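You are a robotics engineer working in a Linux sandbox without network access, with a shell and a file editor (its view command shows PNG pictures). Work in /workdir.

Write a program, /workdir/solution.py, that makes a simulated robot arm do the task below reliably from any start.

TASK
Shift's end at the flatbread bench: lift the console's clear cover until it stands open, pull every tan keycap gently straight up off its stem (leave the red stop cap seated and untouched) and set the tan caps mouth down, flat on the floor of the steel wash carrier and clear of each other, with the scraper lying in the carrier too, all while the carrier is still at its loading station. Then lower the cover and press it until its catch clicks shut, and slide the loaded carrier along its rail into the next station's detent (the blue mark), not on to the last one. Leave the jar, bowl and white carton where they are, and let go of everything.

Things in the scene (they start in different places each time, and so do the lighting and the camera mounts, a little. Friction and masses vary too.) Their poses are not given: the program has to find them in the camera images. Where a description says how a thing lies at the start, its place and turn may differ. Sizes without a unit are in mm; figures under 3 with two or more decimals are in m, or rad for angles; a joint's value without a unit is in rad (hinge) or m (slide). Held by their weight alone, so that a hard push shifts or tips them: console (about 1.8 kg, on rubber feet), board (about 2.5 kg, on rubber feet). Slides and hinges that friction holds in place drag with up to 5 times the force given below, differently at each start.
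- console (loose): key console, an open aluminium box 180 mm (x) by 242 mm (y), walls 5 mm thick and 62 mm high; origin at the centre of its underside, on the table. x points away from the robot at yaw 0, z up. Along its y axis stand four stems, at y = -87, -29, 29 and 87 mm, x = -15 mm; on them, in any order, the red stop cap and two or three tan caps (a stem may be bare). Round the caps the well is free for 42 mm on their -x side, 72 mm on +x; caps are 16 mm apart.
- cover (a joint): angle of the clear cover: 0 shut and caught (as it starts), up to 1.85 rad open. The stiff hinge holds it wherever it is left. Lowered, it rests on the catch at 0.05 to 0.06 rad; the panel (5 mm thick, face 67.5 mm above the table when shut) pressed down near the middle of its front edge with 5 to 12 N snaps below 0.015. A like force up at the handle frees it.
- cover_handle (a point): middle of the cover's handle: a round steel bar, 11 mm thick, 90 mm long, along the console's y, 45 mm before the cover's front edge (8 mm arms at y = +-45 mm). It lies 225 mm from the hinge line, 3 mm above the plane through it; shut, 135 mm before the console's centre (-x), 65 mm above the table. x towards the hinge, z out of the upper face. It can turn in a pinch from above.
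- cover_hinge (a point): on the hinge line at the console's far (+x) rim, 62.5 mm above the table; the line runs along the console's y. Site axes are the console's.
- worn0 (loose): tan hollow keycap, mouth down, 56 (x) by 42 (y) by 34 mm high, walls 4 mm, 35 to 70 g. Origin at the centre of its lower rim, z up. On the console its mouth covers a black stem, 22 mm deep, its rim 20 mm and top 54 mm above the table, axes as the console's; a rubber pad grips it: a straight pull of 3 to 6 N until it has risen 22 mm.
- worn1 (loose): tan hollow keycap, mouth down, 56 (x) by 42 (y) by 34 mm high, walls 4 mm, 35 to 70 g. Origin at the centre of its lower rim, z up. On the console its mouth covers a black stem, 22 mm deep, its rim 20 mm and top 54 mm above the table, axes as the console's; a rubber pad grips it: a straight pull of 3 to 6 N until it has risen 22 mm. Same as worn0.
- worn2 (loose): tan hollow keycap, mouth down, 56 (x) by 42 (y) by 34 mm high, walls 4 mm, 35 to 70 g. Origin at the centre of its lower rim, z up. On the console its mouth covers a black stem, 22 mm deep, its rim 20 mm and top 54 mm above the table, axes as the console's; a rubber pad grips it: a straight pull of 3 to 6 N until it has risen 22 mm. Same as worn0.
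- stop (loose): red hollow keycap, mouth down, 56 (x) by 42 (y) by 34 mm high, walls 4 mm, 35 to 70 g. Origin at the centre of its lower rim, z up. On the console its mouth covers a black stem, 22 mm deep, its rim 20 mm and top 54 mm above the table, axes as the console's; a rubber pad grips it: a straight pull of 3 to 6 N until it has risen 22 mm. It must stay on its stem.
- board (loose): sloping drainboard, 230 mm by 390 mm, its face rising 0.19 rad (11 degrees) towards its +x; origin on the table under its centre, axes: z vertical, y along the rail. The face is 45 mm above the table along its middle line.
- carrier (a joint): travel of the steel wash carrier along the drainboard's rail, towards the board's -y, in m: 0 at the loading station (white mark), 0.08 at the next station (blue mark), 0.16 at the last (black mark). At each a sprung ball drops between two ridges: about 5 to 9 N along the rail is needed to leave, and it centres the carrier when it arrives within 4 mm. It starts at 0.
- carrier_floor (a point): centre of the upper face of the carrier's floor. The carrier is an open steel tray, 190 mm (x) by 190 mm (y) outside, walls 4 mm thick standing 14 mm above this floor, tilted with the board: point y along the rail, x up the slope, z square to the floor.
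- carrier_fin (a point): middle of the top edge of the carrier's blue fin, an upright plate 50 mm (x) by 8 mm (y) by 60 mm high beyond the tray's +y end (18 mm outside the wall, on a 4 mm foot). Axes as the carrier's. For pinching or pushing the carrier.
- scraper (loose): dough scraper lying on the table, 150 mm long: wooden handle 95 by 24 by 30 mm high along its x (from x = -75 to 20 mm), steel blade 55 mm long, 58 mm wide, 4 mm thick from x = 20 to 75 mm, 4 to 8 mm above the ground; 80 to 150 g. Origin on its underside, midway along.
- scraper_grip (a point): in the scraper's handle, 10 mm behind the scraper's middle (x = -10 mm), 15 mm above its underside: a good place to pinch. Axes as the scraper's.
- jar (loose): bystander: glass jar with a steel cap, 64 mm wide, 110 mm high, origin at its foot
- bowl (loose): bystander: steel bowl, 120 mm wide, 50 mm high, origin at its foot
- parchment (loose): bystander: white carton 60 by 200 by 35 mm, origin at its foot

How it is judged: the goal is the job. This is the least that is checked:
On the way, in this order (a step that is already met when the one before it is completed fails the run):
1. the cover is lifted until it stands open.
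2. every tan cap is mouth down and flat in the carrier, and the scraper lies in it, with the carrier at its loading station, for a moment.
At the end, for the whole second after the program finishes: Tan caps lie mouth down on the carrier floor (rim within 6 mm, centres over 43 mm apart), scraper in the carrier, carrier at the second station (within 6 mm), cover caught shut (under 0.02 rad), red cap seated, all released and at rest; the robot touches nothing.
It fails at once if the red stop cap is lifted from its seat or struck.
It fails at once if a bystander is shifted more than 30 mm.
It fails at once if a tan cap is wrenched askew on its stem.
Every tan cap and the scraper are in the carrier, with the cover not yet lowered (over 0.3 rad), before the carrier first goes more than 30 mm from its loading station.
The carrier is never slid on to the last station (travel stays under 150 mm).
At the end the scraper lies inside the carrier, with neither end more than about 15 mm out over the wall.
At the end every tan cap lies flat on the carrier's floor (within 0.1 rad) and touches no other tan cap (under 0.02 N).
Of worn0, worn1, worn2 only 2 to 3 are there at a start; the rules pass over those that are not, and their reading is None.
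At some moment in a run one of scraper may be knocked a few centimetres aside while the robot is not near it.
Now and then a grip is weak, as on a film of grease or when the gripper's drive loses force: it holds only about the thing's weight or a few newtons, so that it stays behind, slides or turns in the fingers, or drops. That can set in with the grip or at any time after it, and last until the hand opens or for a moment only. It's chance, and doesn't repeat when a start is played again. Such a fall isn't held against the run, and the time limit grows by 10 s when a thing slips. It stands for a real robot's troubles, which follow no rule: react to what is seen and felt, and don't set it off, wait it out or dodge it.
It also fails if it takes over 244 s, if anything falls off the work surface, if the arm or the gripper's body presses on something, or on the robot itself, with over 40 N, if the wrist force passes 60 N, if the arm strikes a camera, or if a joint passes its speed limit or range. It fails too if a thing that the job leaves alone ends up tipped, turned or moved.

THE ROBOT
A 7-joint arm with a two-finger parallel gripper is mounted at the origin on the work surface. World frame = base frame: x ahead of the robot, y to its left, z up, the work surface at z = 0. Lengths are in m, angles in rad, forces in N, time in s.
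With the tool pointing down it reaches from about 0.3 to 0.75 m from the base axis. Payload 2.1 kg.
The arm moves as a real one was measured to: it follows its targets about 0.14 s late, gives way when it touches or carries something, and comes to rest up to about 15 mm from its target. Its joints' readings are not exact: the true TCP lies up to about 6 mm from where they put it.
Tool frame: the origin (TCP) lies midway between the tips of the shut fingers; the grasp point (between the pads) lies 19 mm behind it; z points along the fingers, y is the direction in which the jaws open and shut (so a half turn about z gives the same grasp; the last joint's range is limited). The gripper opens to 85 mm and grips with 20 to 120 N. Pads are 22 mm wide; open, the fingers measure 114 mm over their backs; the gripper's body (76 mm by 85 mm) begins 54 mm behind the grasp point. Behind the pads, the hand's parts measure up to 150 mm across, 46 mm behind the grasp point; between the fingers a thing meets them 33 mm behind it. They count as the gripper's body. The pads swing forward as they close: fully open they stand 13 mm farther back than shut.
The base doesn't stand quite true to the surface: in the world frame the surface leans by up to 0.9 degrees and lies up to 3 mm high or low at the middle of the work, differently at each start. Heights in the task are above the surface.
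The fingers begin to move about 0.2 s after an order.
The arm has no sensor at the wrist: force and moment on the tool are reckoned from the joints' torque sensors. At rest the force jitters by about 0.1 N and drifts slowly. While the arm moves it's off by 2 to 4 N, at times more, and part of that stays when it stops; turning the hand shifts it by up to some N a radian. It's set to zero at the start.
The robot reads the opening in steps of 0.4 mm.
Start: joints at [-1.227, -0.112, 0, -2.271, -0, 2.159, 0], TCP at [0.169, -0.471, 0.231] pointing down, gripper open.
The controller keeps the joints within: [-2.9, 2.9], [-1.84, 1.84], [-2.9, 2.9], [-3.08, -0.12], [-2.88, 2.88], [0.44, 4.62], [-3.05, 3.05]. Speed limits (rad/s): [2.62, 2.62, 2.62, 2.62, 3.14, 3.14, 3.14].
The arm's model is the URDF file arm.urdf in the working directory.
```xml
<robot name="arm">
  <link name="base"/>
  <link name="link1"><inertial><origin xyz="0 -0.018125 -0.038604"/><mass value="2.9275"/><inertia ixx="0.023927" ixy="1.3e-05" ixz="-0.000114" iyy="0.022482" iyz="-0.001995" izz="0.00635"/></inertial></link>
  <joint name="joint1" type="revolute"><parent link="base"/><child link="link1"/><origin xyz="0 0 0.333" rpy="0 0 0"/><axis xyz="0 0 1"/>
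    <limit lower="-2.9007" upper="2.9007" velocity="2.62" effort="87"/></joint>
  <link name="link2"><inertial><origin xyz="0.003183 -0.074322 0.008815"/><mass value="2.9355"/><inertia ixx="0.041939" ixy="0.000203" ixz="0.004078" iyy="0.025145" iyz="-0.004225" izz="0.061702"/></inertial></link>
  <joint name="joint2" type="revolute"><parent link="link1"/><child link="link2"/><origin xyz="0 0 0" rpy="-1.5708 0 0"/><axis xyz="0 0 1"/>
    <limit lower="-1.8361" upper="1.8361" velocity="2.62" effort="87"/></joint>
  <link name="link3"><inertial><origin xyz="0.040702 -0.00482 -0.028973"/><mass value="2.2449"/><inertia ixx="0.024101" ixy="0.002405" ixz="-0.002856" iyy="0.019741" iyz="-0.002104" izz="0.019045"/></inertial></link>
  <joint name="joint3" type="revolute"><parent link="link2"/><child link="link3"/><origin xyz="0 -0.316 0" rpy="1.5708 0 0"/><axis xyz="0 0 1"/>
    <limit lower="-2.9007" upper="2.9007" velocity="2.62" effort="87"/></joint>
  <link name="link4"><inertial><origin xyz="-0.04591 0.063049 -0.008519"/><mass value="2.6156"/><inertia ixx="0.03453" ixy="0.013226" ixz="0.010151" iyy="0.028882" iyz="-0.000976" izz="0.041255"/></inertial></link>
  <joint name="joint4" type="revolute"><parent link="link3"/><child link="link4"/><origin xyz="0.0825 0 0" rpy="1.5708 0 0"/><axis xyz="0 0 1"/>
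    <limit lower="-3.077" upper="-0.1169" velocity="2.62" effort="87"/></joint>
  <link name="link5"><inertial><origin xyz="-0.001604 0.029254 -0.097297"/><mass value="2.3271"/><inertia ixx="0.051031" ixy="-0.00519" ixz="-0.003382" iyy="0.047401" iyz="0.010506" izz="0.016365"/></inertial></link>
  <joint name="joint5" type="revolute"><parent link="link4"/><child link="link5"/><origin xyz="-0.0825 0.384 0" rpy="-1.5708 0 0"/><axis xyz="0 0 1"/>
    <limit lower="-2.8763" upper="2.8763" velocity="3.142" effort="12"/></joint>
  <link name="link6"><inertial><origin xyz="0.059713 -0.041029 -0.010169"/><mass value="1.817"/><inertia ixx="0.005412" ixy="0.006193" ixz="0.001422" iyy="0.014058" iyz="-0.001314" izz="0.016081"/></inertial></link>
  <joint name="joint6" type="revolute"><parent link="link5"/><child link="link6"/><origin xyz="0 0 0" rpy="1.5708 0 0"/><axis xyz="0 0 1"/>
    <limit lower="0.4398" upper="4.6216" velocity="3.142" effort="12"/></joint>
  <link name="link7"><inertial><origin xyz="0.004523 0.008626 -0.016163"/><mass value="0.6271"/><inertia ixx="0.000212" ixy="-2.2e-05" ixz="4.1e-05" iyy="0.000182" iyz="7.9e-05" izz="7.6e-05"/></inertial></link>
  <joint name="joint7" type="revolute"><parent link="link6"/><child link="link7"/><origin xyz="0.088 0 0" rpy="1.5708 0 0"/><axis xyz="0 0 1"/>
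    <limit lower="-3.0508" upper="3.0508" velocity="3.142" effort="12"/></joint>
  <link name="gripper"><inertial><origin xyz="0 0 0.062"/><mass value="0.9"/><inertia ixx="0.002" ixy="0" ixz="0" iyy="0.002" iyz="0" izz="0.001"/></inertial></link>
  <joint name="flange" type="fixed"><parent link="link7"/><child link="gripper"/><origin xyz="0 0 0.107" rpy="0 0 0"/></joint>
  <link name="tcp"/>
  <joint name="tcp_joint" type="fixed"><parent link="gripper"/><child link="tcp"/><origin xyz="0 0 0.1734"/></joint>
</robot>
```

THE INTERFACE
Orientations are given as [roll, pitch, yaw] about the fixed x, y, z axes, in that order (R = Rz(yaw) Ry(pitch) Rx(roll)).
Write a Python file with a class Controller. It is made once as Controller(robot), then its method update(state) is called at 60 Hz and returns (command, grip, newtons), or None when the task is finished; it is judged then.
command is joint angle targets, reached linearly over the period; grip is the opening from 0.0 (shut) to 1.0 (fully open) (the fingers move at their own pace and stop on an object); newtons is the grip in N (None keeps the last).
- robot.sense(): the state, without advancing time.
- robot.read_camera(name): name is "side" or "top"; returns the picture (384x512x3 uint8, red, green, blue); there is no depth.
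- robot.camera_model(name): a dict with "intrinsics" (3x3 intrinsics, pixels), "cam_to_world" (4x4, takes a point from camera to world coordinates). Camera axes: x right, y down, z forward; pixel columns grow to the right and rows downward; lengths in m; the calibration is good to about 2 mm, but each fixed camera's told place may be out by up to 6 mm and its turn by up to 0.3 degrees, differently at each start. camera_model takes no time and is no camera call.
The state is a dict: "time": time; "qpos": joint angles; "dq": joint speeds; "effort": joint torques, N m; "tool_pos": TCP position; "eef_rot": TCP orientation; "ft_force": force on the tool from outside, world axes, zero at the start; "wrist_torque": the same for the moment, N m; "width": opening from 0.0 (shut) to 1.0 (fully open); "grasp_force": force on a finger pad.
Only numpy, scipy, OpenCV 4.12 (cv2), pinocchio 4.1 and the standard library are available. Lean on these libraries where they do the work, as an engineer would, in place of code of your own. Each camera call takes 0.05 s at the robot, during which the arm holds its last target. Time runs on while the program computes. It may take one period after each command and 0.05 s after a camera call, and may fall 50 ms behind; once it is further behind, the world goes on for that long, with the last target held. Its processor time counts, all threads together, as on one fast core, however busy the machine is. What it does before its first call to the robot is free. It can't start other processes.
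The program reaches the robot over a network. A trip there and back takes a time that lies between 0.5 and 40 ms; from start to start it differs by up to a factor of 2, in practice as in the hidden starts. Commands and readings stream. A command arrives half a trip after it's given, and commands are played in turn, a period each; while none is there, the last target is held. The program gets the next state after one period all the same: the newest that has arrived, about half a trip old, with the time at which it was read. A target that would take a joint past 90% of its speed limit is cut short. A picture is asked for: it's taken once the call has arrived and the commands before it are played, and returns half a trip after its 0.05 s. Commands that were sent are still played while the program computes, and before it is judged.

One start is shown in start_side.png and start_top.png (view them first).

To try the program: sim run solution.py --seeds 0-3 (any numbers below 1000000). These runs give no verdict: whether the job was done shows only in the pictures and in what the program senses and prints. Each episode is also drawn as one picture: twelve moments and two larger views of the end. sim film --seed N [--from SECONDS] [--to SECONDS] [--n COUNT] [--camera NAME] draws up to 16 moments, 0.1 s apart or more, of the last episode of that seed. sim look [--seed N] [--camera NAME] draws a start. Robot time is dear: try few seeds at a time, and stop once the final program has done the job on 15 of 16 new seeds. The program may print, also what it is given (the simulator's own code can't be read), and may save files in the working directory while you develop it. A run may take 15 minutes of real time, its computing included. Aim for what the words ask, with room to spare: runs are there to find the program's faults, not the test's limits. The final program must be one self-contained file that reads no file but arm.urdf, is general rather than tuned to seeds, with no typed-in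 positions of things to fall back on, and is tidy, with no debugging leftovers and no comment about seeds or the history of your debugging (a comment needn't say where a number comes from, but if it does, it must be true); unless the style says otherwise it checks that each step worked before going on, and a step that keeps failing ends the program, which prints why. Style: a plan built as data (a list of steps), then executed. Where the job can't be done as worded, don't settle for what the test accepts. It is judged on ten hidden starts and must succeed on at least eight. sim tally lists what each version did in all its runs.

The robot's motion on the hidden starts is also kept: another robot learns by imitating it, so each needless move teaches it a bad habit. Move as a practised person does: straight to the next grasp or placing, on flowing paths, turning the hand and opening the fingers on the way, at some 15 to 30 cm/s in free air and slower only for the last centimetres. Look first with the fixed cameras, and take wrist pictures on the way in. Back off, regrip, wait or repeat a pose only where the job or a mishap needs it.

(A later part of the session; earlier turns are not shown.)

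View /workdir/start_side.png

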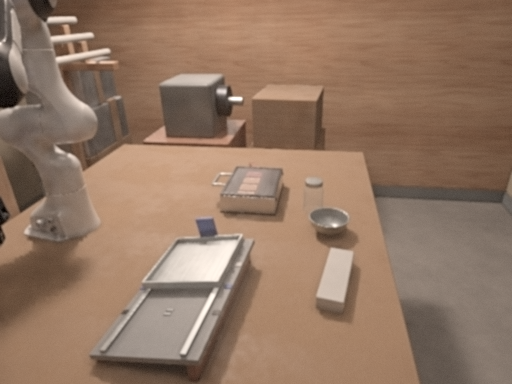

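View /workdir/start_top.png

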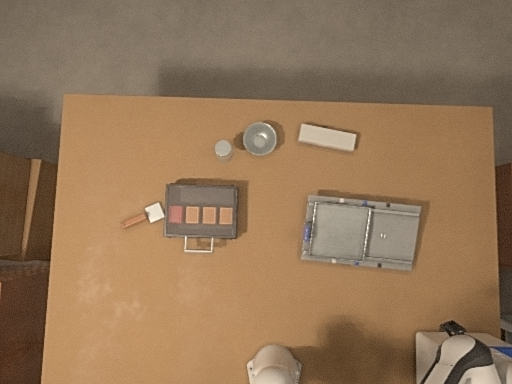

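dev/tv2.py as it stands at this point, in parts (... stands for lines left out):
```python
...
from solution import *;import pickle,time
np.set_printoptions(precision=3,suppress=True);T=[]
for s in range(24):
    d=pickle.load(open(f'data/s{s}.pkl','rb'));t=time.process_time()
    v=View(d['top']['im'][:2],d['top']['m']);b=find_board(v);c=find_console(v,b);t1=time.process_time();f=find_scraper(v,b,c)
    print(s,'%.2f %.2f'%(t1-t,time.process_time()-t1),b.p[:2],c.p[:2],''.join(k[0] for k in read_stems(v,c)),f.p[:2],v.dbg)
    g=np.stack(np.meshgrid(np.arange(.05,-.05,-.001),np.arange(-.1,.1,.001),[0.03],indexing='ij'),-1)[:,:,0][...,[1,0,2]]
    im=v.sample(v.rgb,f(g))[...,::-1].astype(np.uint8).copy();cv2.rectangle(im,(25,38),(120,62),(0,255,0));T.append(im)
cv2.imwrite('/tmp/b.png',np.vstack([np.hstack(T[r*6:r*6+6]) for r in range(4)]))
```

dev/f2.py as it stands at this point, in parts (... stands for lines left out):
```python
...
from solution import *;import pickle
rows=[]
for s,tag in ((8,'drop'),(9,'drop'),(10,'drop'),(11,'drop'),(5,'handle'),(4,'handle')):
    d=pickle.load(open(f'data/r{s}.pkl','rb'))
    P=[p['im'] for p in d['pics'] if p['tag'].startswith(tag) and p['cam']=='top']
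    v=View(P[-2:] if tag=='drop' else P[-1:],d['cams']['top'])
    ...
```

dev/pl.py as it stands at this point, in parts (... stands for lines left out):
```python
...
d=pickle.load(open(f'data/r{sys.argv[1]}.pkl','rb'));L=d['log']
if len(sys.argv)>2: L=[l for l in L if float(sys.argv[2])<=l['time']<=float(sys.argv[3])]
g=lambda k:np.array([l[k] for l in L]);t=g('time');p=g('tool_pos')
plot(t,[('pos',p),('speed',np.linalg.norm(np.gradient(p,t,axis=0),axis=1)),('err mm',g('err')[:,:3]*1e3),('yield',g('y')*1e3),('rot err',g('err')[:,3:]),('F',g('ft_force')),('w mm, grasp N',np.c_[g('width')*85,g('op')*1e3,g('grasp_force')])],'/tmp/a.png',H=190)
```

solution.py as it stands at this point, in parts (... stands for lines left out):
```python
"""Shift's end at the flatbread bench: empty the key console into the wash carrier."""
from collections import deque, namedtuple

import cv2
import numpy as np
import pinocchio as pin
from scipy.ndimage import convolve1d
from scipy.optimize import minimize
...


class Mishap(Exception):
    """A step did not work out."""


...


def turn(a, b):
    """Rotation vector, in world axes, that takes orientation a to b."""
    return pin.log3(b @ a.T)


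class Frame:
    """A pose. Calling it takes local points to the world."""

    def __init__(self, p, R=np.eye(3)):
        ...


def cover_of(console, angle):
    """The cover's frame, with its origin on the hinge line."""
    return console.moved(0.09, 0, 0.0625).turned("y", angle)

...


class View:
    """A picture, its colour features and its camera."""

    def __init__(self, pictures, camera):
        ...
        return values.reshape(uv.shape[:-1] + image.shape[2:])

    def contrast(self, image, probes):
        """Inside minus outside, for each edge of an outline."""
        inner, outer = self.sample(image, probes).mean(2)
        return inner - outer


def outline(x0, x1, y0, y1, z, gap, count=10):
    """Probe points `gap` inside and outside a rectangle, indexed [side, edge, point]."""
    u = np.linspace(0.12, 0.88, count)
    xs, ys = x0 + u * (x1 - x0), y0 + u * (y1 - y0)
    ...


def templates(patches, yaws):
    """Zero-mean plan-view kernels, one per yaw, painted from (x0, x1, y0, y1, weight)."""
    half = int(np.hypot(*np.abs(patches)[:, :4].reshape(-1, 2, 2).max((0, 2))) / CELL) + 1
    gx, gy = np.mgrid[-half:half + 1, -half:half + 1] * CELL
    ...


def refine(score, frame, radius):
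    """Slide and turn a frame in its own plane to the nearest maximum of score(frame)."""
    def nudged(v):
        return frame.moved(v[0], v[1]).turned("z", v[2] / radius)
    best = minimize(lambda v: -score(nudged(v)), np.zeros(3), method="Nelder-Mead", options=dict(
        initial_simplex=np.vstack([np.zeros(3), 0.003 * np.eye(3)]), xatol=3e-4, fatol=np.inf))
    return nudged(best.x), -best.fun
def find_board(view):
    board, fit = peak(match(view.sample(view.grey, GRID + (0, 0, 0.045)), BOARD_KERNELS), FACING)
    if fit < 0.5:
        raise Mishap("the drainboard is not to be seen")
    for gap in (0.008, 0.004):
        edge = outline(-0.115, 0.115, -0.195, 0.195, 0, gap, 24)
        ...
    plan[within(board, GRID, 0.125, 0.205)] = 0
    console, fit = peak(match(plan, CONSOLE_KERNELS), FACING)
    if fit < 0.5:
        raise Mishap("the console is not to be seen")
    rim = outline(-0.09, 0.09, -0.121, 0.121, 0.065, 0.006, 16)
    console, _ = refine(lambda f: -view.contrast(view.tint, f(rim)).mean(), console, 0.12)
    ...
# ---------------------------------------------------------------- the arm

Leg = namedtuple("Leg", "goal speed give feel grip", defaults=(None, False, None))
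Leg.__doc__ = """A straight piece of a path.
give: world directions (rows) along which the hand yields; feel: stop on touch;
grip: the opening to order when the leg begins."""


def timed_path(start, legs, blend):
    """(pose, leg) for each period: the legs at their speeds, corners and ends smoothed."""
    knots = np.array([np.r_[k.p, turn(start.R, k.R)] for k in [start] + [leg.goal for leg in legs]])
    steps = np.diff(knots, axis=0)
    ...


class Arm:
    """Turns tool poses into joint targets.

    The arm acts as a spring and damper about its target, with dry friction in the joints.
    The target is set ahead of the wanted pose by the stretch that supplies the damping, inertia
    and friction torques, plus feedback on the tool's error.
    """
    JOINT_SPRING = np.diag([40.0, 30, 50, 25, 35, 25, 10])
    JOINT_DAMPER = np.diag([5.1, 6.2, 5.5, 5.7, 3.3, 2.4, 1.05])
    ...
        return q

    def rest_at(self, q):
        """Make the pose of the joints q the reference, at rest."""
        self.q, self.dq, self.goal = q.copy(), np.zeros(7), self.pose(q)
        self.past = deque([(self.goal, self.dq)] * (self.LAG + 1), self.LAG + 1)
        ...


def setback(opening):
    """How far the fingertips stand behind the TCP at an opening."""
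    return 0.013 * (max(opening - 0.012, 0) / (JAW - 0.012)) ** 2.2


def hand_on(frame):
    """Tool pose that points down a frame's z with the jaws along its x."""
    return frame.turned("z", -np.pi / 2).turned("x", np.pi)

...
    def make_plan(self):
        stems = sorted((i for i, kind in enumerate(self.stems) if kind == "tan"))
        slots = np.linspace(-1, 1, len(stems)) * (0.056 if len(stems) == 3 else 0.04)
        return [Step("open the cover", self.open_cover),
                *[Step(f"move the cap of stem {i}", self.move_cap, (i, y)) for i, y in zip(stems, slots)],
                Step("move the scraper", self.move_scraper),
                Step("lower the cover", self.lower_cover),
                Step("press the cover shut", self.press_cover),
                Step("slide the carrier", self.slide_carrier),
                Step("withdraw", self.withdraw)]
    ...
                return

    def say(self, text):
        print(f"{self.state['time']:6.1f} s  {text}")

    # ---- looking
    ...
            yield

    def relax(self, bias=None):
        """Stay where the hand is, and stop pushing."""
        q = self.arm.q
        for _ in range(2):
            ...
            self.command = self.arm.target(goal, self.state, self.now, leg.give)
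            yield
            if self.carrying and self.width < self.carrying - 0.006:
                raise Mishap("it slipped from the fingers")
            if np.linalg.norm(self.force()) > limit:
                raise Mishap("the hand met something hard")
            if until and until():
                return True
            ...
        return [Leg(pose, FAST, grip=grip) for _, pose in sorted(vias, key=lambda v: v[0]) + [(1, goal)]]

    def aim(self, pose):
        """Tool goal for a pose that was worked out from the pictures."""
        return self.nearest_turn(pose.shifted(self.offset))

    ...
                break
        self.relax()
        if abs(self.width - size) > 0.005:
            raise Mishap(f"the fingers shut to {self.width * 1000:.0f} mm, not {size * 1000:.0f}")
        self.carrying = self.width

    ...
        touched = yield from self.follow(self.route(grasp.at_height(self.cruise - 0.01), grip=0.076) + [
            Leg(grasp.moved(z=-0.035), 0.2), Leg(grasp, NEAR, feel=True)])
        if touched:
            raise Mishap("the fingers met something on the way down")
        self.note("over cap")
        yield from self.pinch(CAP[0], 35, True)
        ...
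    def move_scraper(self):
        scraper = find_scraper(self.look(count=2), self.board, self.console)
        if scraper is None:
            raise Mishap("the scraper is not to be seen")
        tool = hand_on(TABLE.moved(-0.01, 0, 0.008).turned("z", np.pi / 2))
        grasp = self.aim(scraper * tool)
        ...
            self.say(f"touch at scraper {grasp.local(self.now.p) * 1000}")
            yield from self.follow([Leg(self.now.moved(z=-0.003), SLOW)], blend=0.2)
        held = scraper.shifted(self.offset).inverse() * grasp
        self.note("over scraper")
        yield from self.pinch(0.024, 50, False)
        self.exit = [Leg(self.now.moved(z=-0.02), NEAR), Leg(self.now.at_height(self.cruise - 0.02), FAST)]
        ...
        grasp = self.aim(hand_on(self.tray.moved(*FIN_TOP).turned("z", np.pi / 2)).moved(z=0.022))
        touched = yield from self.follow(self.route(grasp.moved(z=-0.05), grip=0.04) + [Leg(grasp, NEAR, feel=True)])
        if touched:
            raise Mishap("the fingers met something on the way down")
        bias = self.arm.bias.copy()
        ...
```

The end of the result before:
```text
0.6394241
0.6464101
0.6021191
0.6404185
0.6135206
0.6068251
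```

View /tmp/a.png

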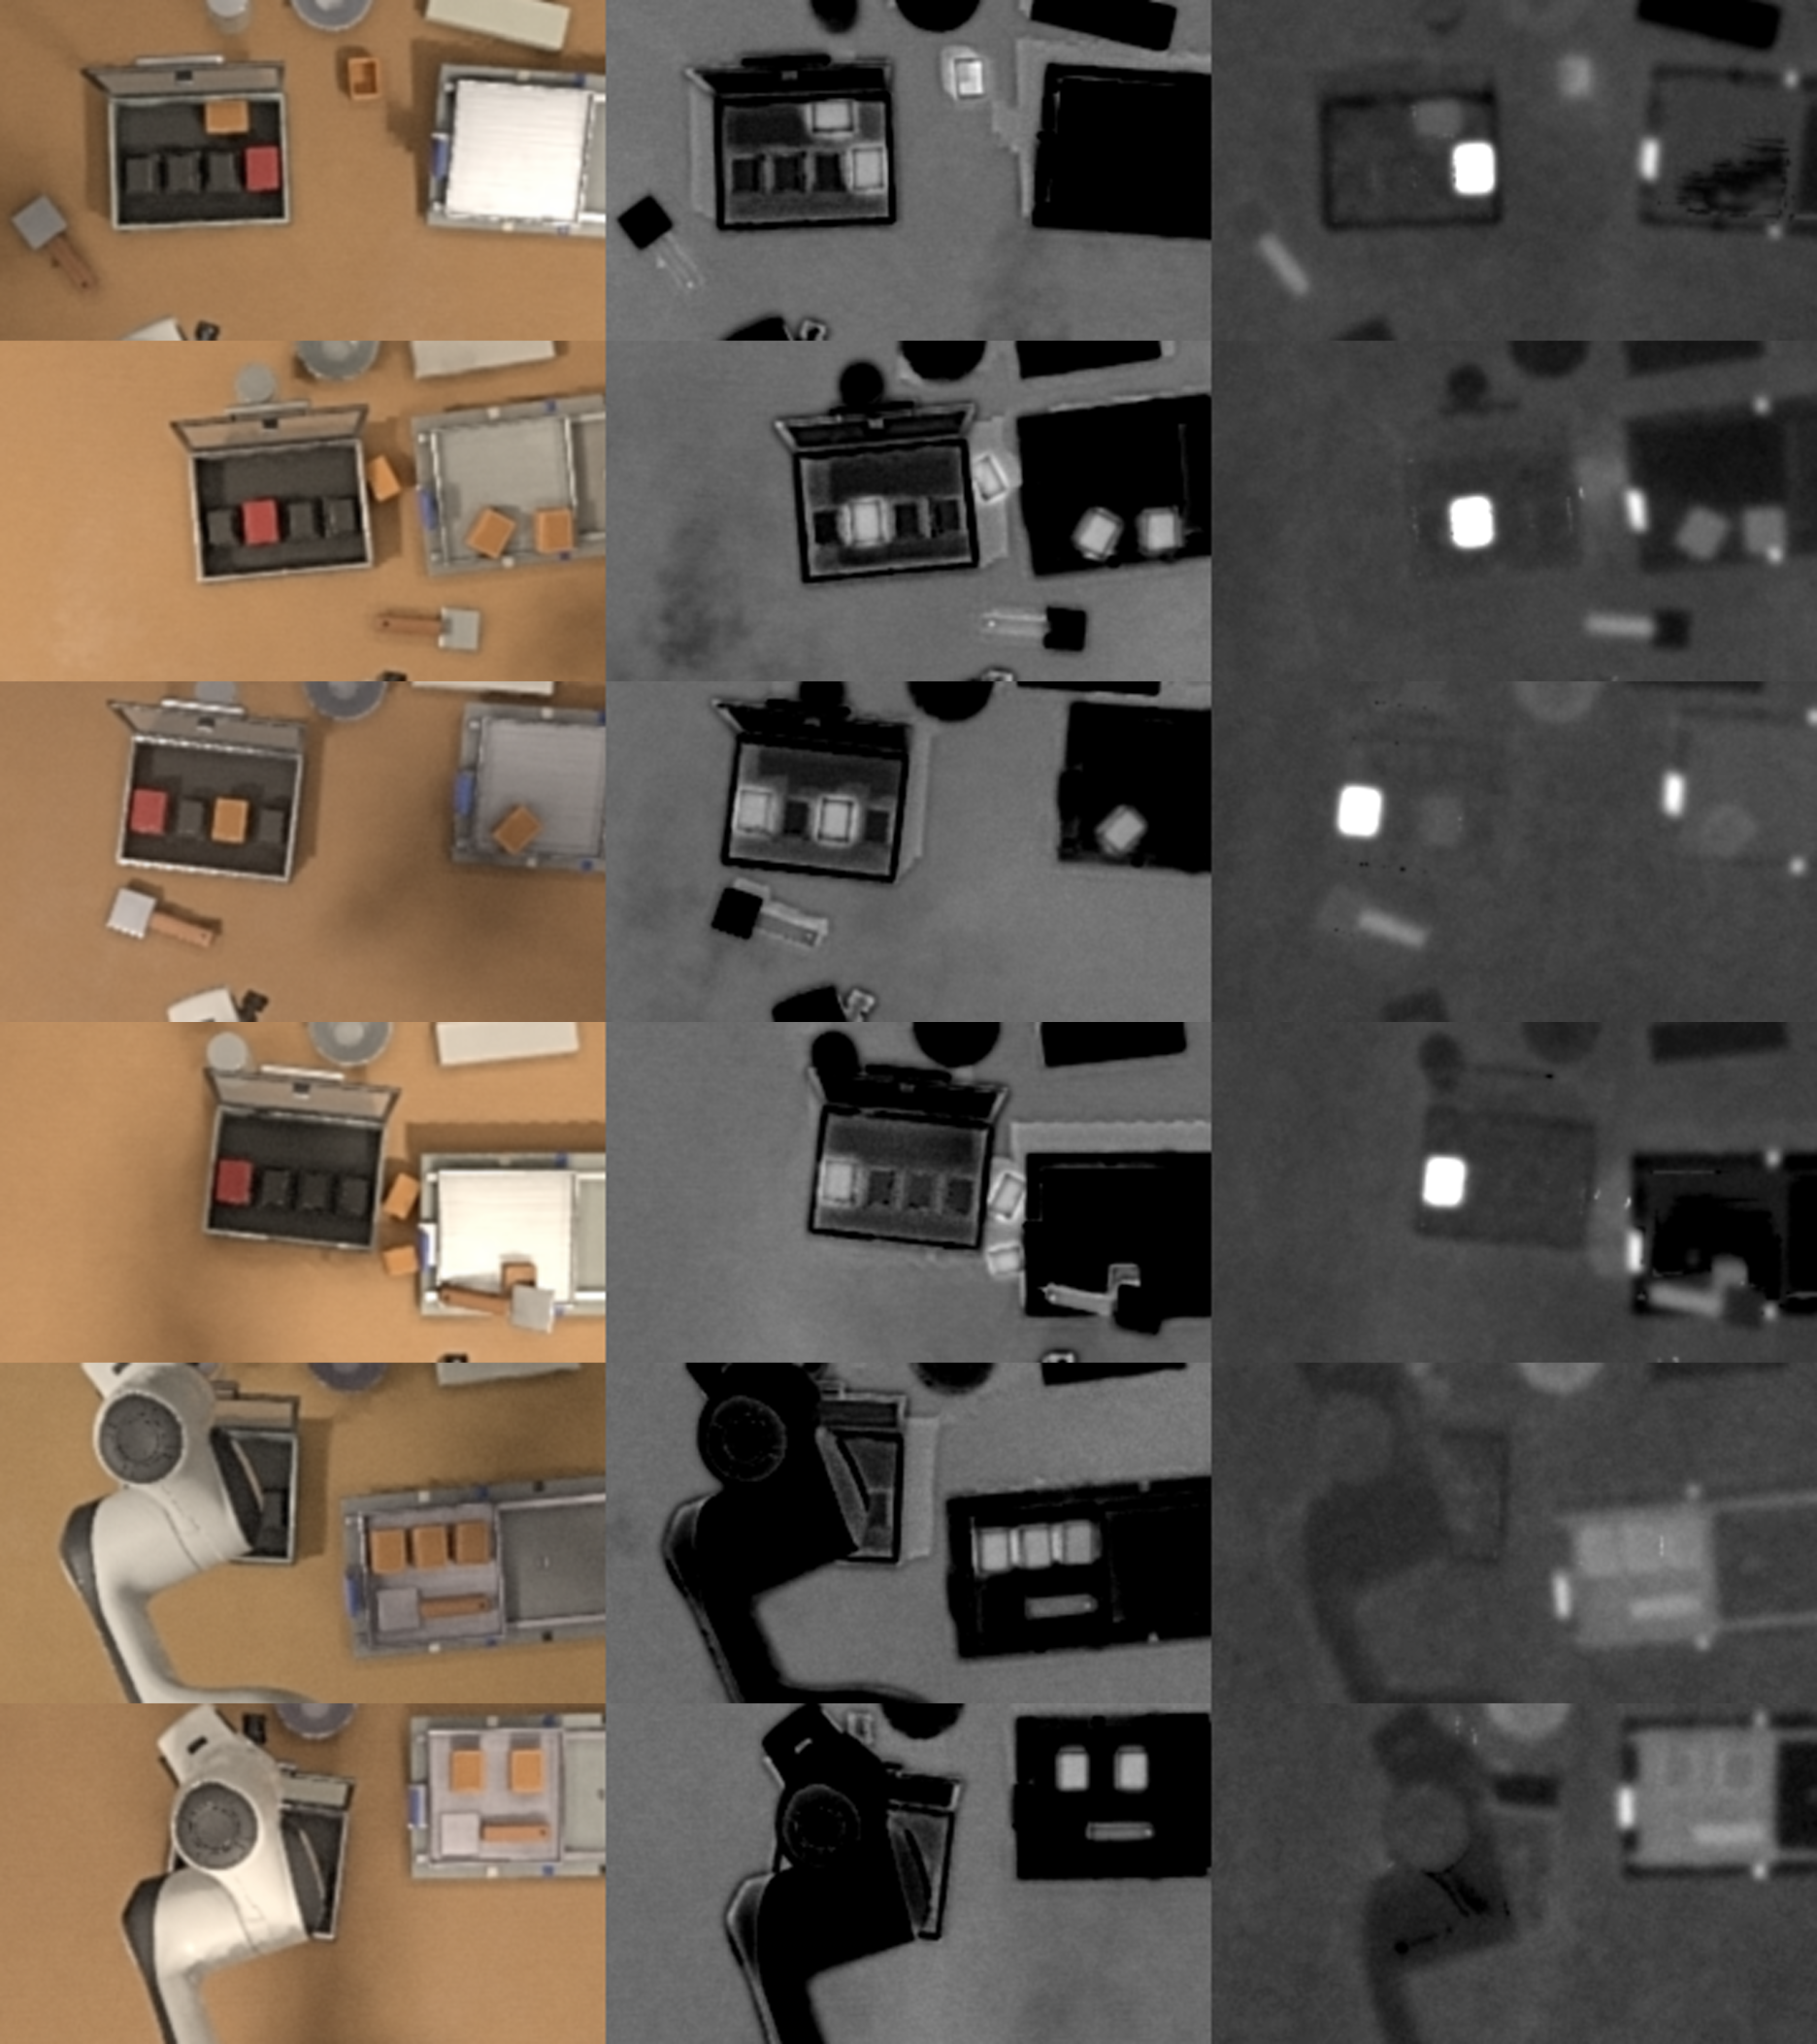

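```bash
cd /workdir; cp solution.py dev/v1.py; cat > solution.py <<'E'
"""Shift's end at the flatbread bench: empty the key console into the wash carrier.

The things are found in the fixed cameras, the job is laid out as a list of steps
(Controller.make_plan), and each step is checked by touch or by sight before the next begins.
Lengths are in m, angles in rad, forces in N.
"""
from collections import deque, namedtuple
from functools import partial
from itertools import product

import cv2
import numpy as np
import pinocchio as pin
from scipy.ndimage import convolve1d
from scipy.optimize import minimize

cv2.setNumThreads(1)
DT = 1 / 60
UP = np.array([0.0, 0.0, 1.0])

# Shapes of the things, each in its own frame.
STEMS = [(-0.015, y) for y in (-0.087, -0.029, 0.029, 0.087)]
CAP_SEAT, CAP_TOP, PANEL_TOP = 0.020, 0.054, 0.0675
CAP_SIZES = {"down": (0.056, 0.042, 0.034), "side": (0.056, 0.034, 0.042), "end": (0.042, 0.034, 0.056)}
SCRAPER_CORNERS = [(-0.075, -0.012, 0), (-0.075, 0.012, 0), (0.075, -0.029, 0), (0.075, 0.029, 0)]
BAR_RADIUS = 0.0055
SLOPE = 0.19
TRAY_ON_FACE = (0, 0.08, 0.011)
TRAY_INSIDE = 0.091
FIN_TOP = (-0.006, 0.113, 0.06)
STATION = 0.08
JAW = 0.085

# How the job is done.
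OPEN, AJAR = 1.65, 0.10                   # cover angles: standing open, just above the catch
CAP_LANE, SCRAPER_LANE = 0.04, -0.047     # where things go along the carrier's x
CAP_DEPTH, CAP_OPENING = 0.027, 0.076     # fingertips below a cap's top, and their opening
FAST, BRISK, NEAR, SLOW = 0.27, 0.17, 0.07, 0.025
PRESS = 18.0
SPARE_REACH, SPARE_BEARING = 0.46, 1.2    # a spot beside the robot for turning a fallen cap over
TRIES, ERRANDS = 5, 9


class Mishap(Exception):
    """A step did not work out."""


class GripLost(Mishap):
    """The held thing left the fingers."""


class GripWeak(Mishap):
    """The fingers stopped squeezing."""


# ---------------------------------------------------------------- geometry

def rot(axis, angle):
    return pin.exp3(np.eye(3)["xyz".index(axis)] * angle)


def turn(a, b):
    """Rotation vector, in world axes, that takes orientation a to b."""
    return pin.log3(b @ a.T)


class Frame:
    """A pose. Calling it takes local points to the world."""

    def __init__(self, p, R=np.eye(3)):
        self.p, self.R = np.array(p, float), R

    def __call__(self, points):
        return np.asarray(points, float) @ self.R.T + self.p

    def __mul__(self, other):
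        return Frame(self(other.p), self.R @ other.R)

    def inverse(self):
        return Frame(-self.p @ self.R, self.R.T)

    def local(self, points):
        return (points - self.p) @ self.R

    def moved(self, x=0.0, y=0.0, z=0.0):
        return Frame(self((x, y, z)), self.R)

    def turned(self, axis, angle):
        return Frame(self.p, self.R @ rot(axis, angle))

    def shifted(self, world):
        return Frame(self.p + world, self.R)

    def at_height(self, z):
        return Frame((*self.p[:2], z), self.R)


ORIGIN = Frame((0, 0, 0))


def within(frame, points, half_x, half_y):
    local = np.abs(frame.local(points))
    return (local[..., 0] < half_x) & (local[..., 1] < half_y)


def box(frame, x0, x1, y0, y1, z0, z1):
    """A box as (centre frame, half sizes)."""
    return frame.moved((x0 + x1) / 2, (y0 + y1) / 2, (z0 + z1) / 2), np.array([x1 - x0, y1 - y0, z1 - z0]) / 2


def walls(frame, half_x, half_y, thickness, height):
    return [box(frame.turned("z", k * np.pi / 2), a - thickness, a, -b, b, 0, height)
            for k, (a, b) in enumerate([(half_x, half_y), (half_y, half_x)] * 2)]


def face_of(board):
    return board.moved(z=0.045).turned("y", -SLOPE)


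class Cap(namedtuple("Cap", "frame lie")):
    """A tan cap lying 'down' or 'up' (its mouth), on its 'side' or on 'end'.

    The frame is under its middle, with x along the longer side of its footprint.
    """

    @property
    def size(self):
        return np.array(CAP_SIZES.get(self.lie, CAP_SIZES["down"]))

    @property
    def box(self):
        return self.frame.moved(z=self.size[2] / 2), self.size / 2

    @property
    def corners(self):
        centre, half = self.box
        return centre(half * list(product((-1, 1), repeat=3)))


class Bench:
    """The console and the drainboard, where the top camera puts them."""

    def __init__(self, console, board):
        self.console, self.board = console, board
        self.face = face_of(board)
        self.tray = self.face.moved(*TRAY_ON_FACE)
        self.seats = [console.moved(x, y, CAP_SEAT) for x, y in STEMS]
        self.surfaces = [(console.moved(z=0.005), 0.088, 0.119), (console.moved(-0.015, 0, CAP_SEAT), 0.025, 0.119),
                         (self.face, 0.115, 0.195), (self.tray, 0.1, 0.1)]
        self.ground = GRID.copy()
        for frame, half_x, half_y in self.surfaces:
            cells = within(frame, self.ground, half_x, half_y)
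            self.ground[cells, 2] -= frame.local(self.ground[cells])[:, 2] / frame.R[2, 2]

    def cover(self, angle):
        """The cover's frame, with its origin on the hinge line."""
        return self.console.moved(0.09, 0, 0.0625).turned("y", angle)

    def support(self, point):
        """A frame at a point of the ground, square to the surface there."""
        under = [frame for frame, half_x, half_y in self.surfaces if within(frame, point, half_x, half_y)]
        return Frame(point, under[-1].R if under else ORIGIN.R)

    def obstacles(self, cover_angle):
        return [*walls(self.console, 0.09, 0.121, 0.005, 0.062), *walls(self.tray, 0.095, 0.095, 0.004, 0.014),
                box(self.console, -0.043, 0.013, -0.108, 0.108, 0, CAP_TOP),
                box(self.cover(cover_angle), -0.18, 0, -0.121, 0.121, 0, 0.005),
                box(self.cover(cover_angle), -0.231, -0.18, -0.05, 0.05, -0.003, 0.009),
                box(self.face, -0.115, 0.115, -0.195, 0.195, -0.03, 0),
                box(self.tray.moved(*FIN_TOP), -0.025, 0.025, -0.004, 0.004, -0.06, 0)]


# ---------------------------------------------------------------- vision

CELL = 0.005
GRID = np.stack(np.meshgrid(np.arange(0.05, 0.9, CELL), np.arange(-0.65, 0.7, CELL), [0.0],
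                            indexing="ij"), -1)[:, :, 0]
RADIUS = np.hypot(GRID[..., 0], GRID[..., 1])
IN_REACH = (RADIUS > 0.25) & (RADIUS < 0.82) & ((GRID[..., 0] > 0.25) | (GRID[..., 1] > 0))


class View:
    """A picture, its colour features and its camera."""

    def __init__(self, pictures, camera):
        pose = np.array(camera["cam_to_world"])
        self.K, self.camera = np.array(camera["intrinsics"]), Frame(pose[:3, 3], pose[:3, :3])
        self.rgb = cv2.GaussianBlur(np.mean(pictures, 0, dtype=np.float32), (0, 0), 0.6)
        r, g, b = cv2.split(self.rgb + 4)
        self.light, self.tint, self.warm = r, r - b, np.log(r / b)
        self.grey = np.clip((0.5 - self.warm) / 0.25, 0, 1)
        # Two measures that are zero on the table, lit or shaded: wood is ruddier, tan caps more orange.
        table = GRID[::6, ::6][IN_REACH[::6, ::6]]
        tr, tg, tb = self.sample(self.rgb, table).T + 4
        self.ruddy = (r - g) - np.median((tr - tg) / np.maximum(tg - tb, 1)) * (g - b)
        self.orange = r - np.median(tr / tb) * b

    def project(self, points):
        rays = self.camera.local(points) @ self.K.T
        return rays[..., :2] / rays[..., 2:]

    def sample(self, image, points):
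        uv = self.project(points).astype(np.float32)
        values = cv2.remap(image, uv.reshape(-1, uv.shape[-2], 2), None, cv2.INTER_LINEAR,
                           borderMode=cv2.BORDER_REPLICATE)
        return values.reshape(uv.shape[:-1] + image.shape[2:])

    def contrast(self, image, probes):
        """Inside minus outside, for each edge of an outline."""
        inner, outer = self.sample(image, probes).mean(2)
        return inner - outer

    def sharpness(self, probes):
        """How much the colour changes across each edge of an outline."""
        inner, outer = self.sample(self.rgb, probes)
        return np.sqrt(np.linalg.norm(inner - outer, axis=-1)).mean(1)

    def hidden(self, point, blockers, radius):
        """Whether the line of sight to a point passes within a radius of any of the blockers."""
        sight = (point - self.camera.p) / np.linalg.norm(point - self.camera.p)
        return np.linalg.norm(np.cross(blockers - self.camera.p, sight), axis=1).min() < radius


def outline(x0, x1, y0, y1, z, gap, count=10):
    """Probe points `gap` inside and outside a rectangle, indexed [side, edge, point]."""
    u = np.linspace(0.12, 0.88, count)
    xs, ys = x0 + u * (x1 - x0), y0 + u * (y1 - y0)
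    return np.array([[np.stack(np.broadcast_arrays(x, y, z), -1)
                      for x, y in ((x0 - g, ys), (x1 + g, ys), (xs, y0 - g), (xs, y1 + g))]
                     for g in (-gap, gap)])


def cap_outline(size, z, gap, count=10):
    return outline(-size[0] / 2, size[0] / 2, -size[1] / 2, size[1] / 2, z, gap, count)


def templates(patches, yaws):
    """Zero-mean plan-view kernels, one per yaw, painted from (x0, x1, y0, y1, weight)."""
    half = int(np.hypot(*np.abs(patches)[:, :4].reshape(-1, 2, 2).max((0, 2))) / CELL) + 1
    gx, gy = np.mgrid[-half:half + 1, -half:half + 1] * CELL
    kernels = []
    for yaw in yaws:
        x, y = gx * np.cos(yaw) + gy * np.sin(yaw), gy * np.cos(yaw) - gx * np.sin(yaw)
        kernel = np.zeros(x.shape, np.float32)
        for x0, x1, y0, y1, weight in patches:
            kernel[(x > x0) & (x < x1) & (y > y0) & (y < y1)] = weight
        for part in (kernel > 0, kernel < 0):
            kernel[part] /= abs(kernel[part].sum())
        kernels.append(kernel)
    return kernels


def best_match(plan, kernels):
    """(yaw index, grid cell, score) of the best match of any of the kernels."""
    scores = np.array([cv2.filter2D(plan, -1, k, borderType=cv2.BORDER_REPLICATE) for k in kernels])
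    k, i, j = np.unravel_index(scores.argmax(), scores.shape)
    return k, (i, j), scores[k, i, j]


def refine(score, frame, radius):
    """Slide and turn a frame in its own plane to the nearest maximum of score(frame)."""
    def nudged(v):
        return frame.moved(v[0], v[1]).turned("z", v[2] / radius)
    best = minimize(lambda v: -score(nudged(v)), np.zeros(3), method="Nelder-Mead", options=dict(
        initial_simplex=np.vstack([np.zeros(3), 0.003 * np.eye(3)]), xatol=3e-4, fatol=np.inf))
    return nudged(best.x), -best.fun


FACING = np.arange(-0.48, 0.49, 0.08)
HALF_ROUND = np.arange(16) * np.pi / 16
BOARD_KERNELS = templates([(-0.135, 0.135, -0.215, 0.215, -1), (-0.113, 0.113, -0.195, 0.195, 1)], FACING)
CONSOLE_KERNELS = templates([(-0.11, 0.11, -0.14, 0.14, -1), (-0.09, 0.09, -0.121, 0.121, 1),
                             (-0.045, 0.015, -0.11, 0.11, 0)], FACING)
WOOD_KERNELS = templates([(-0.062, 0.062, -0.03, 0.03, -1), (-0.047, 0.047, -0.012, 0.012, 1)], HALF_ROUND)
BLADE = outline(0.02, 0.075, -0.029, 0.029, 0.008, 0.004)
WOOD = outline(-0.075, 0.02, -0.012, 0.012, 0.022, 0.008)


def find_board(view):
    k, cell, fit = best_match(view.sample(view.grey, GRID + 0.045 * UP), BOARD_KERNELS)
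    if fit < 0.5:
        raise Mishap("the drainboard is not to be seen")
    board = Frame(GRID[cell], rot("z", FACING[k]))
    for gap in (0.008, 0.004):
        edge = outline(-0.115, 0.115, -0.195, 0.195, 0, gap, 24)
        board, _ = refine(lambda f: -view.contrast(view.tint, face_of(f)(edge)).mean(), board, 0.2)
    return board


def find_console(view, board):
    """The console's frame and the stems that bear tan caps."""
    plan = view.sample(view.grey, GRID + 0.06 * UP)
    plan[within(board, GRID, 0.125, 0.205)] = 0
    k, cell, fit = best_match(plan, CONSOLE_KERNELS)
    if fit < 0.5:
        raise Mishap("the console is not to be seen")
    rim = outline(-0.09, 0.09, -0.121, 0.121, 0.065, 0.006, 16)
    console, _ = refine(lambda f: -view.contrast(view.tint, f(rim)).mean(), Frame(GRID[cell], rot("z", FACING[k])), 0.12)
    middles = console([cap_outline(CAP_SIZES["down"], CAP_TOP, 0.014)[0].reshape(-1, 3) + (x, y, 0) for x, y in STEMS])
    capped = np.flatnonzero(view.sample(view.warm, middles).mean(1) > 0.33)
    red = view.sample(view.ruddy, middles).mean(1).argmax()
    if len(capped) < 3 or red not in capped:
        raise Mishap("the caps are not to be made out")
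    tops = np.concatenate([cap_outline(CAP_SIZES["down"], CAP_TOP, 0.003) + (*STEMS[i], 0) for i in capped], 1)
    console, _ = refine(lambda f: view.contrast(view.light, f(tops)).mean(), console, 0.1)
    return console, [int(i) for i in capped if i != red]


def fit_cap(view, spot):
    """The cap, lying whichever way, that best explains the edges round a spot."""
    fits = []
    for lie, size in CAP_SIZES.items():
        top, foot = cap_outline(size, size[2], 0.0025), cap_outline(size, 0, 0.0025)
        body = cap_outline(size, size[2], 0.007, 4)[0]

        def score(frame):
            eye = frame.local(view.camera.p)
            side_seen = np.clip(np.array([-eye[0], eye[0], -eye[1], eye[1]]) / eye[2] * 4, 0, 0.4)
            upper, lower = view.sharpness(frame(np.concatenate([top, foot], 1))).reshape(2, 4)
            return (upper + side_seen * (lower - upper)).mean() + 0.06 * min(view.sample(view.orange, frame(body)).mean(), 30)

        guesses = [refine(score, guess, 0.03) for guess in
                   sorted((spot.turned("z", yaw) for yaw in HALF_ROUND[::2]), key=score)[-2:]]
        frame, value = max(guesses, key=lambda g: g[1])
        fits.append((value, Cap(frame, lie)))
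    cap = max(fits, key=lambda f: f[0])[1]
    rim, inside = (view.sample(view.light, cap.frame(cap_outline(cap.size, cap.size[2], gap)[0])).mean(1)
                   for gap in (0.003, 0.009))
    view.dbg.append(([round(float(f[0]), 1) for f in fits], round(float(np.sort(inside / rim)[:2].mean()), 2)))
    return cap._replace(lie="up") if np.sort(inside / rim)[:2].mean() < 0.85 else cap


def find_caps(view, bench, most):
    """The tan caps in sight, with the cover open."""
    points = bench.ground + 0.036 * UP
    plan = cv2.GaussianBlur(np.clip(view.sample(view.orange, points), 0, 60), (0, 0), 0.009 / CELL)
    red = cv2.dilate(np.uint8(view.sample(view.ruddy, points) > 50), np.ones((5, 5), np.uint8))
    plan[~IN_REACH | (red > 0)] = 0
    caps, view.dbg = [], []
    while len(caps) < most and plan.max() > 26:
        view.dbg.append(int(plan.max()))
        cell = np.unravel_index(plan.argmax(), plan.shape)
        spot = bench.support(bench.ground[cell])
        cap = fit_cap(view, spot)
        plan[within(cap.frame, points, *cap.size[:2] / 2 + 0.014) | within(spot, points, 0.02, 0.02)] = 0
        caps.append(cap)
    view.dbg.append(int(plan.max()))
    return caps


def find_scraper(view, bench, caps=(), expected=None):
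    """The scraper's frame, or None: a bar of wood, with the blade at one end."""
    points = bench.ground + 0.022 * UP
    on_board = within(bench.face, points, 0.107, 0.187)
    plan = (1 - view.sample(view.grey, points)) * np.where(on_board, 1, np.clip(view.sample(view.ruddy, points) / 14, 0, 1))
    plan[~IN_REACH | (view.sample(view.ruddy, points) > 45)] = 0
    for cap in caps:
        plan[within(cap.frame, points, *cap.size[:2] / 2 + 0.012)] = 0
    k, cell, fit = best_match(np.float32(plan), WOOD_KERNELS)
    view.dbg = round(float(fit), 2)
    if fit < 0.25:
        return None
    bar = bench.support(bench.ground[cell])
    bar = bar.turned("z", HALF_ROUND[k] - np.arctan2(bar.R[1, 0], bar.R[0, 0]))
    wood = view.tint / 50 if on_board[cell] else view.ruddy / 12

    def blade(frame):
        return view.sample(view.grey, frame(BLADE[0])).mean() * np.median(view.sharpness(frame(BLADE[:, 1:])))

    def score(frame):
        return view.contrast(wood, frame(WOOD)) @ (0.3, 0, 0.5, 0.5) + 0.1 * blade(frame)

    ends = [bar.turned("z", yaw).moved(x=0.0275) for yaw in (0, np.pi)]
    if expected is not None:
        ends = [end for end in ends if np.linalg.norm(end.p - expected.p) < 0.025] or ends
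    return max((refine(score, end, 0.06) for end in ends), key=lambda f: f[1])[0]


def find_travel(view, first_view, tray):
    """How far the carrier has gone: where its leading wall now looks as it did at first."""
    wall = np.stack(np.meshgrid(np.linspace(-0.08, 0.08, 17), [-0.095], np.linspace(-0.012, 0.018, 21)), -1)[0]
    travels = np.arange(-0.02, 0.18, 0.0005)
    before = first_view.sample(first_view.light, tray(wall)).mean(0)
    now = view.sample(view.light, tray(wall - travels[:, None, None, None] * (0, 1, 0))).mean(1)
    fits = cv2.matchTemplate(np.diff(now), np.diff(before)[None], cv2.TM_CCORR)
    return travels[fits.argmax()]


# ---------------------------------------------------------------- the hand

def setback(opening):
    """How far the fingertips stand behind the TCP at an opening."""
    return 0.013 * (max(opening - 0.012, 0) / (JAW - 0.012)) ** 2.2


def hand_on(frame):
    """Tool pose that points down a frame's z with the jaws along its x."""
    return frame.turned("z", -np.pi / 2).turned("x", np.pi)


def hand_points(opening):
    """Points on the surface of the fingers, gripper body and wrist, in the tool frame."""
    back = np.arange(0, 0.1, 0.006)
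    outer = np.interp(back, [0.036, 0.05, 0.06, 0.09], opening / 2 + np.array([0.0145, 0.0325, 0.0325, 0.025]))
    thick = np.interp(back, [0.036, 0.05], [0.011, 0.018])
    fingers = [np.c_[sx * thick, sy * (opening / 2 + u * (outer - opening / 2)), -back - setback(opening)]
               for sx, sy, u in product((-1, 0, 1), (-1, 1), (0, 0.5, 1))]
    around = np.linspace(0, 2 * np.pi, 24, endpoint=False)
    body = [np.c_[r * np.cos(around), r * np.sin(around), np.full(24, -z)]
            for z, r in [(z, 0.042) for z in np.arange(0.073, 0.17, 0.012)] + [(z, 0.05) for z in (0.18, 0.22, 0.26)]]
    return np.vstack(fingers + body)


def crowding(pose, opening, boxes, margin=0.009):
    """How badly the hand comes within a margin of any box; 0 if it is clear."""
    points, total = pose(hand_points(opening)), 0.0
    for centre, half in boxes:
        if np.linalg.norm(centre.p[:2] - pose.p[:2]) < np.linalg.norm(half) + 0.2:
            beyond = np.abs(centre.local(points)) - half
            distance = np.linalg.norm(np.maximum(beyond, 0), axis=1) + np.minimum(beyond.max(1), 0)
            total += np.sum(np.maximum(1 - distance / margin, 0) ** 2)
    return total


def coordinates(pose):
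    """Position, lean from straight down, and a yaw that never winds the last joint past a half turn."""
    axis = np.cross(-UP, pose.R[:, 2])
    lean = axis / np.sinc(np.arccos(np.clip(-pose.R[2, 2], -1, 1)) / np.pi)
    x_axis = pin.exp3(-lean) @ pose.R[:, 0]
    return np.r_[pose.p, lean[:2], bearing(pose) - wrap(bearing(pose) - np.arctan2(x_axis[1], x_axis[0]))]


def pose_at(c):
    return Frame(c[:3], pin.exp3(np.array([c[3], c[4], 0.0])) @ rot("z", c[5]) @ np.diag([1.0, -1, -1]))


def bearing(pose):
    return np.arctan2(pose.p[1], pose.p[0])


def wrap(angle):
    return (angle + np.pi) % (2 * np.pi) - np.pi


def wrist_angle(pose):
    return bearing(pose) - coordinates(pose)[5]


# ---------------------------------------------------------------- the arm

class Leg(namedtuple("Leg", "goal speed give feel grip firm", defaults=(None, None, None, False))):
    """A straight piece of a path.

    give: world directions (rows) along which the hand yields
    feel: stop when something pushes on the hand in this direction
    grip: the opening to order on the way
    firm: stop if the grip goes weak
    """


def timed_path(start, legs, blend):
    """(pose, leg) for each period: the legs at their speeds, with corners and ends smoothed."""
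    knots = np.array([coordinates(pose) for pose in [start] + [leg.goal for leg in legs]])
    steps = np.diff(knots, axis=0)
    spans = np.maximum(np.linalg.norm(steps[:, :3], axis=1) / [leg.speed for leg in legs],
                       np.linalg.norm(steps[:, 3:] / (0.8, 0.8, 1.3), axis=1))
    times = np.r_[0, np.cumsum(spans + 1e-6)]
    t = np.arange(-0.37 * blend, times[-1] + 0.37 * blend + DT, DT)
    window = np.hanning(2 * int(blend / 2 / DT) + 1)
    smooth = convolve1d(np.array([np.interp(t, times, c) for c in knots.T]), window / window.sum(), mode="nearest")
    for c, k in zip(smooth.T, np.searchsorted(times[1:-1], t)):
        yield pose_at(c), legs[k]


class Arm:
    """Turns tool poses into joint targets.

    The arm acts as a spring and damper about its target, with dry friction in the joints.
    The target is set ahead of the wanted pose by the stretch that supplies the damping, inertia
    and friction torques, plus feedback on the tool's error.
    """
    JOINT_SPRING = np.diag([40.0, 30, 50, 25, 35, 25, 10])
    JOINT_DAMPER = np.diag([5.1, 6.2, 5.5, 5.7, 3.3, 2.4, 1.05])
    FLANGE_SPRING = np.diag([400.0] * 3 + [15.0] * 3)
    FLANGE_DAMPER = np.diag([39.0] * 3 + [2.1] * 3)
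    ROTORS = np.diag([0.07, 0.45, 0.3, 0.23, 0.07, 0.07, 0.05])
    FRICTION = np.array([0.72, 1.2, 0.5, 0.72, 0.9, 0.4, 0.3])
    KP, KI, KD = np.repeat([[450.0, 22], [2700, 130], [25, 0.8]], 3, axis=1)
    LOW = np.array([-2.9, -1.84, -2.9, -3.08, -2.88, 0.44, -3.05]) + 0.05
    HIGH = np.array([2.9, 1.84, 2.9, -0.12, 2.88, 4.62, 3.05]) - 0.05
    LAG = 3     # periods from a command to the reading that shows it

    def __init__(self):
        self.model = pin.buildModelFromUrdf("arm.urdf")
        self.data = self.model.createData()
        self.tcp, self.flange = self.model.getFrameId("tcp"), self.model.getFrameId("gripper")
        self.bias = np.zeros(7)

    def pose(self, q):
        pin.framesForwardKinematics(self.model, self.data, q)
        return Frame(self.data.oMf[self.tcp].translation, self.data.oMf[self.tcp].rotation.copy())

    def skeleton(self, q):
        """Points along the arm from the elbow to the TCP."""
        tip = self.pose(q).p
        joints = np.array([self.data.oMi[j].translation for j in (4, 6, 7)] + [tip])
        return np.vstack([np.linspace(a, b, 8) for a, b in zip(joints, joints[1:])])

    def jacobian(self, q, frame):
        return pin.computeFrameJacobian(self.model, self.data, q, frame, pin.LOCAL_WORLD_ALIGNED)

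    def solve(self, q, goal):
        """Joints near q for a nearby pose; as the hand travels the elbow drifts back upright."""
        for _ in range(2):
            now, J = self.pose(q), self.jacobian(q, self.tcp)
            error = np.r_[goal.p - now.p, turn(now.R, goal.R)]
            upright = -5 * np.linalg.norm(error[:3]) * q * (0, 0, 1, 0, 0.3, 0, 0)
            q = q + upright + J.T @ np.linalg.solve(J @ J.T + 1e-4 * np.eye(6), error - J @ upright)
        return q

    def rest_at(self, q):
        """Make the pose of the joints q the reference, at rest."""
        self.q, self.dq, self.goal = q.copy(), np.zeros(7), self.pose(q)
        self.past = deque([(self.goal, self.dq)] * (self.LAG + 1), self.LAG + 1)
        self.yielded = np.zeros(3)

    def target(self, goal, now, speeds, give=None):
        q = self.solve(self.q, goal)
        dq = (q - self.q) / DT
        ddq = np.clip((dq - self.dq) / DT, -6, 6)
        self.q, self.dq, self.goal = q, dq, goal
        self.past.append((goal, dq))
        due, due_speeds = self.past[0]
        J, Jf = self.jacobian(q, self.tcp), self.jacobian(q, self.flange)
        error = np.r_[due.p + self.yielded - now.p, turn(now.R, due.R)]
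        if give is None:
            self.yielded *= 1 - 3 * DT
        else:
            slack = give.T @ give @ error[:3]
            self.yielded -= 5 * DT * slack
            error[:3] -= slack
        self.bias += DT * J.T @ (self.KI * error) / (1 + np.linalg.norm(J[:3] @ dq) / 0.05)
        torque = ((self.JOINT_DAMPER + Jf.T @ self.FLANGE_DAMPER @ Jf) @ dq
                  + (pin.crba(self.model, self.data, q) + self.ROTORS) @ ddq
                  + self.FRICTION * np.tanh(dq / 0.01) + self.bias
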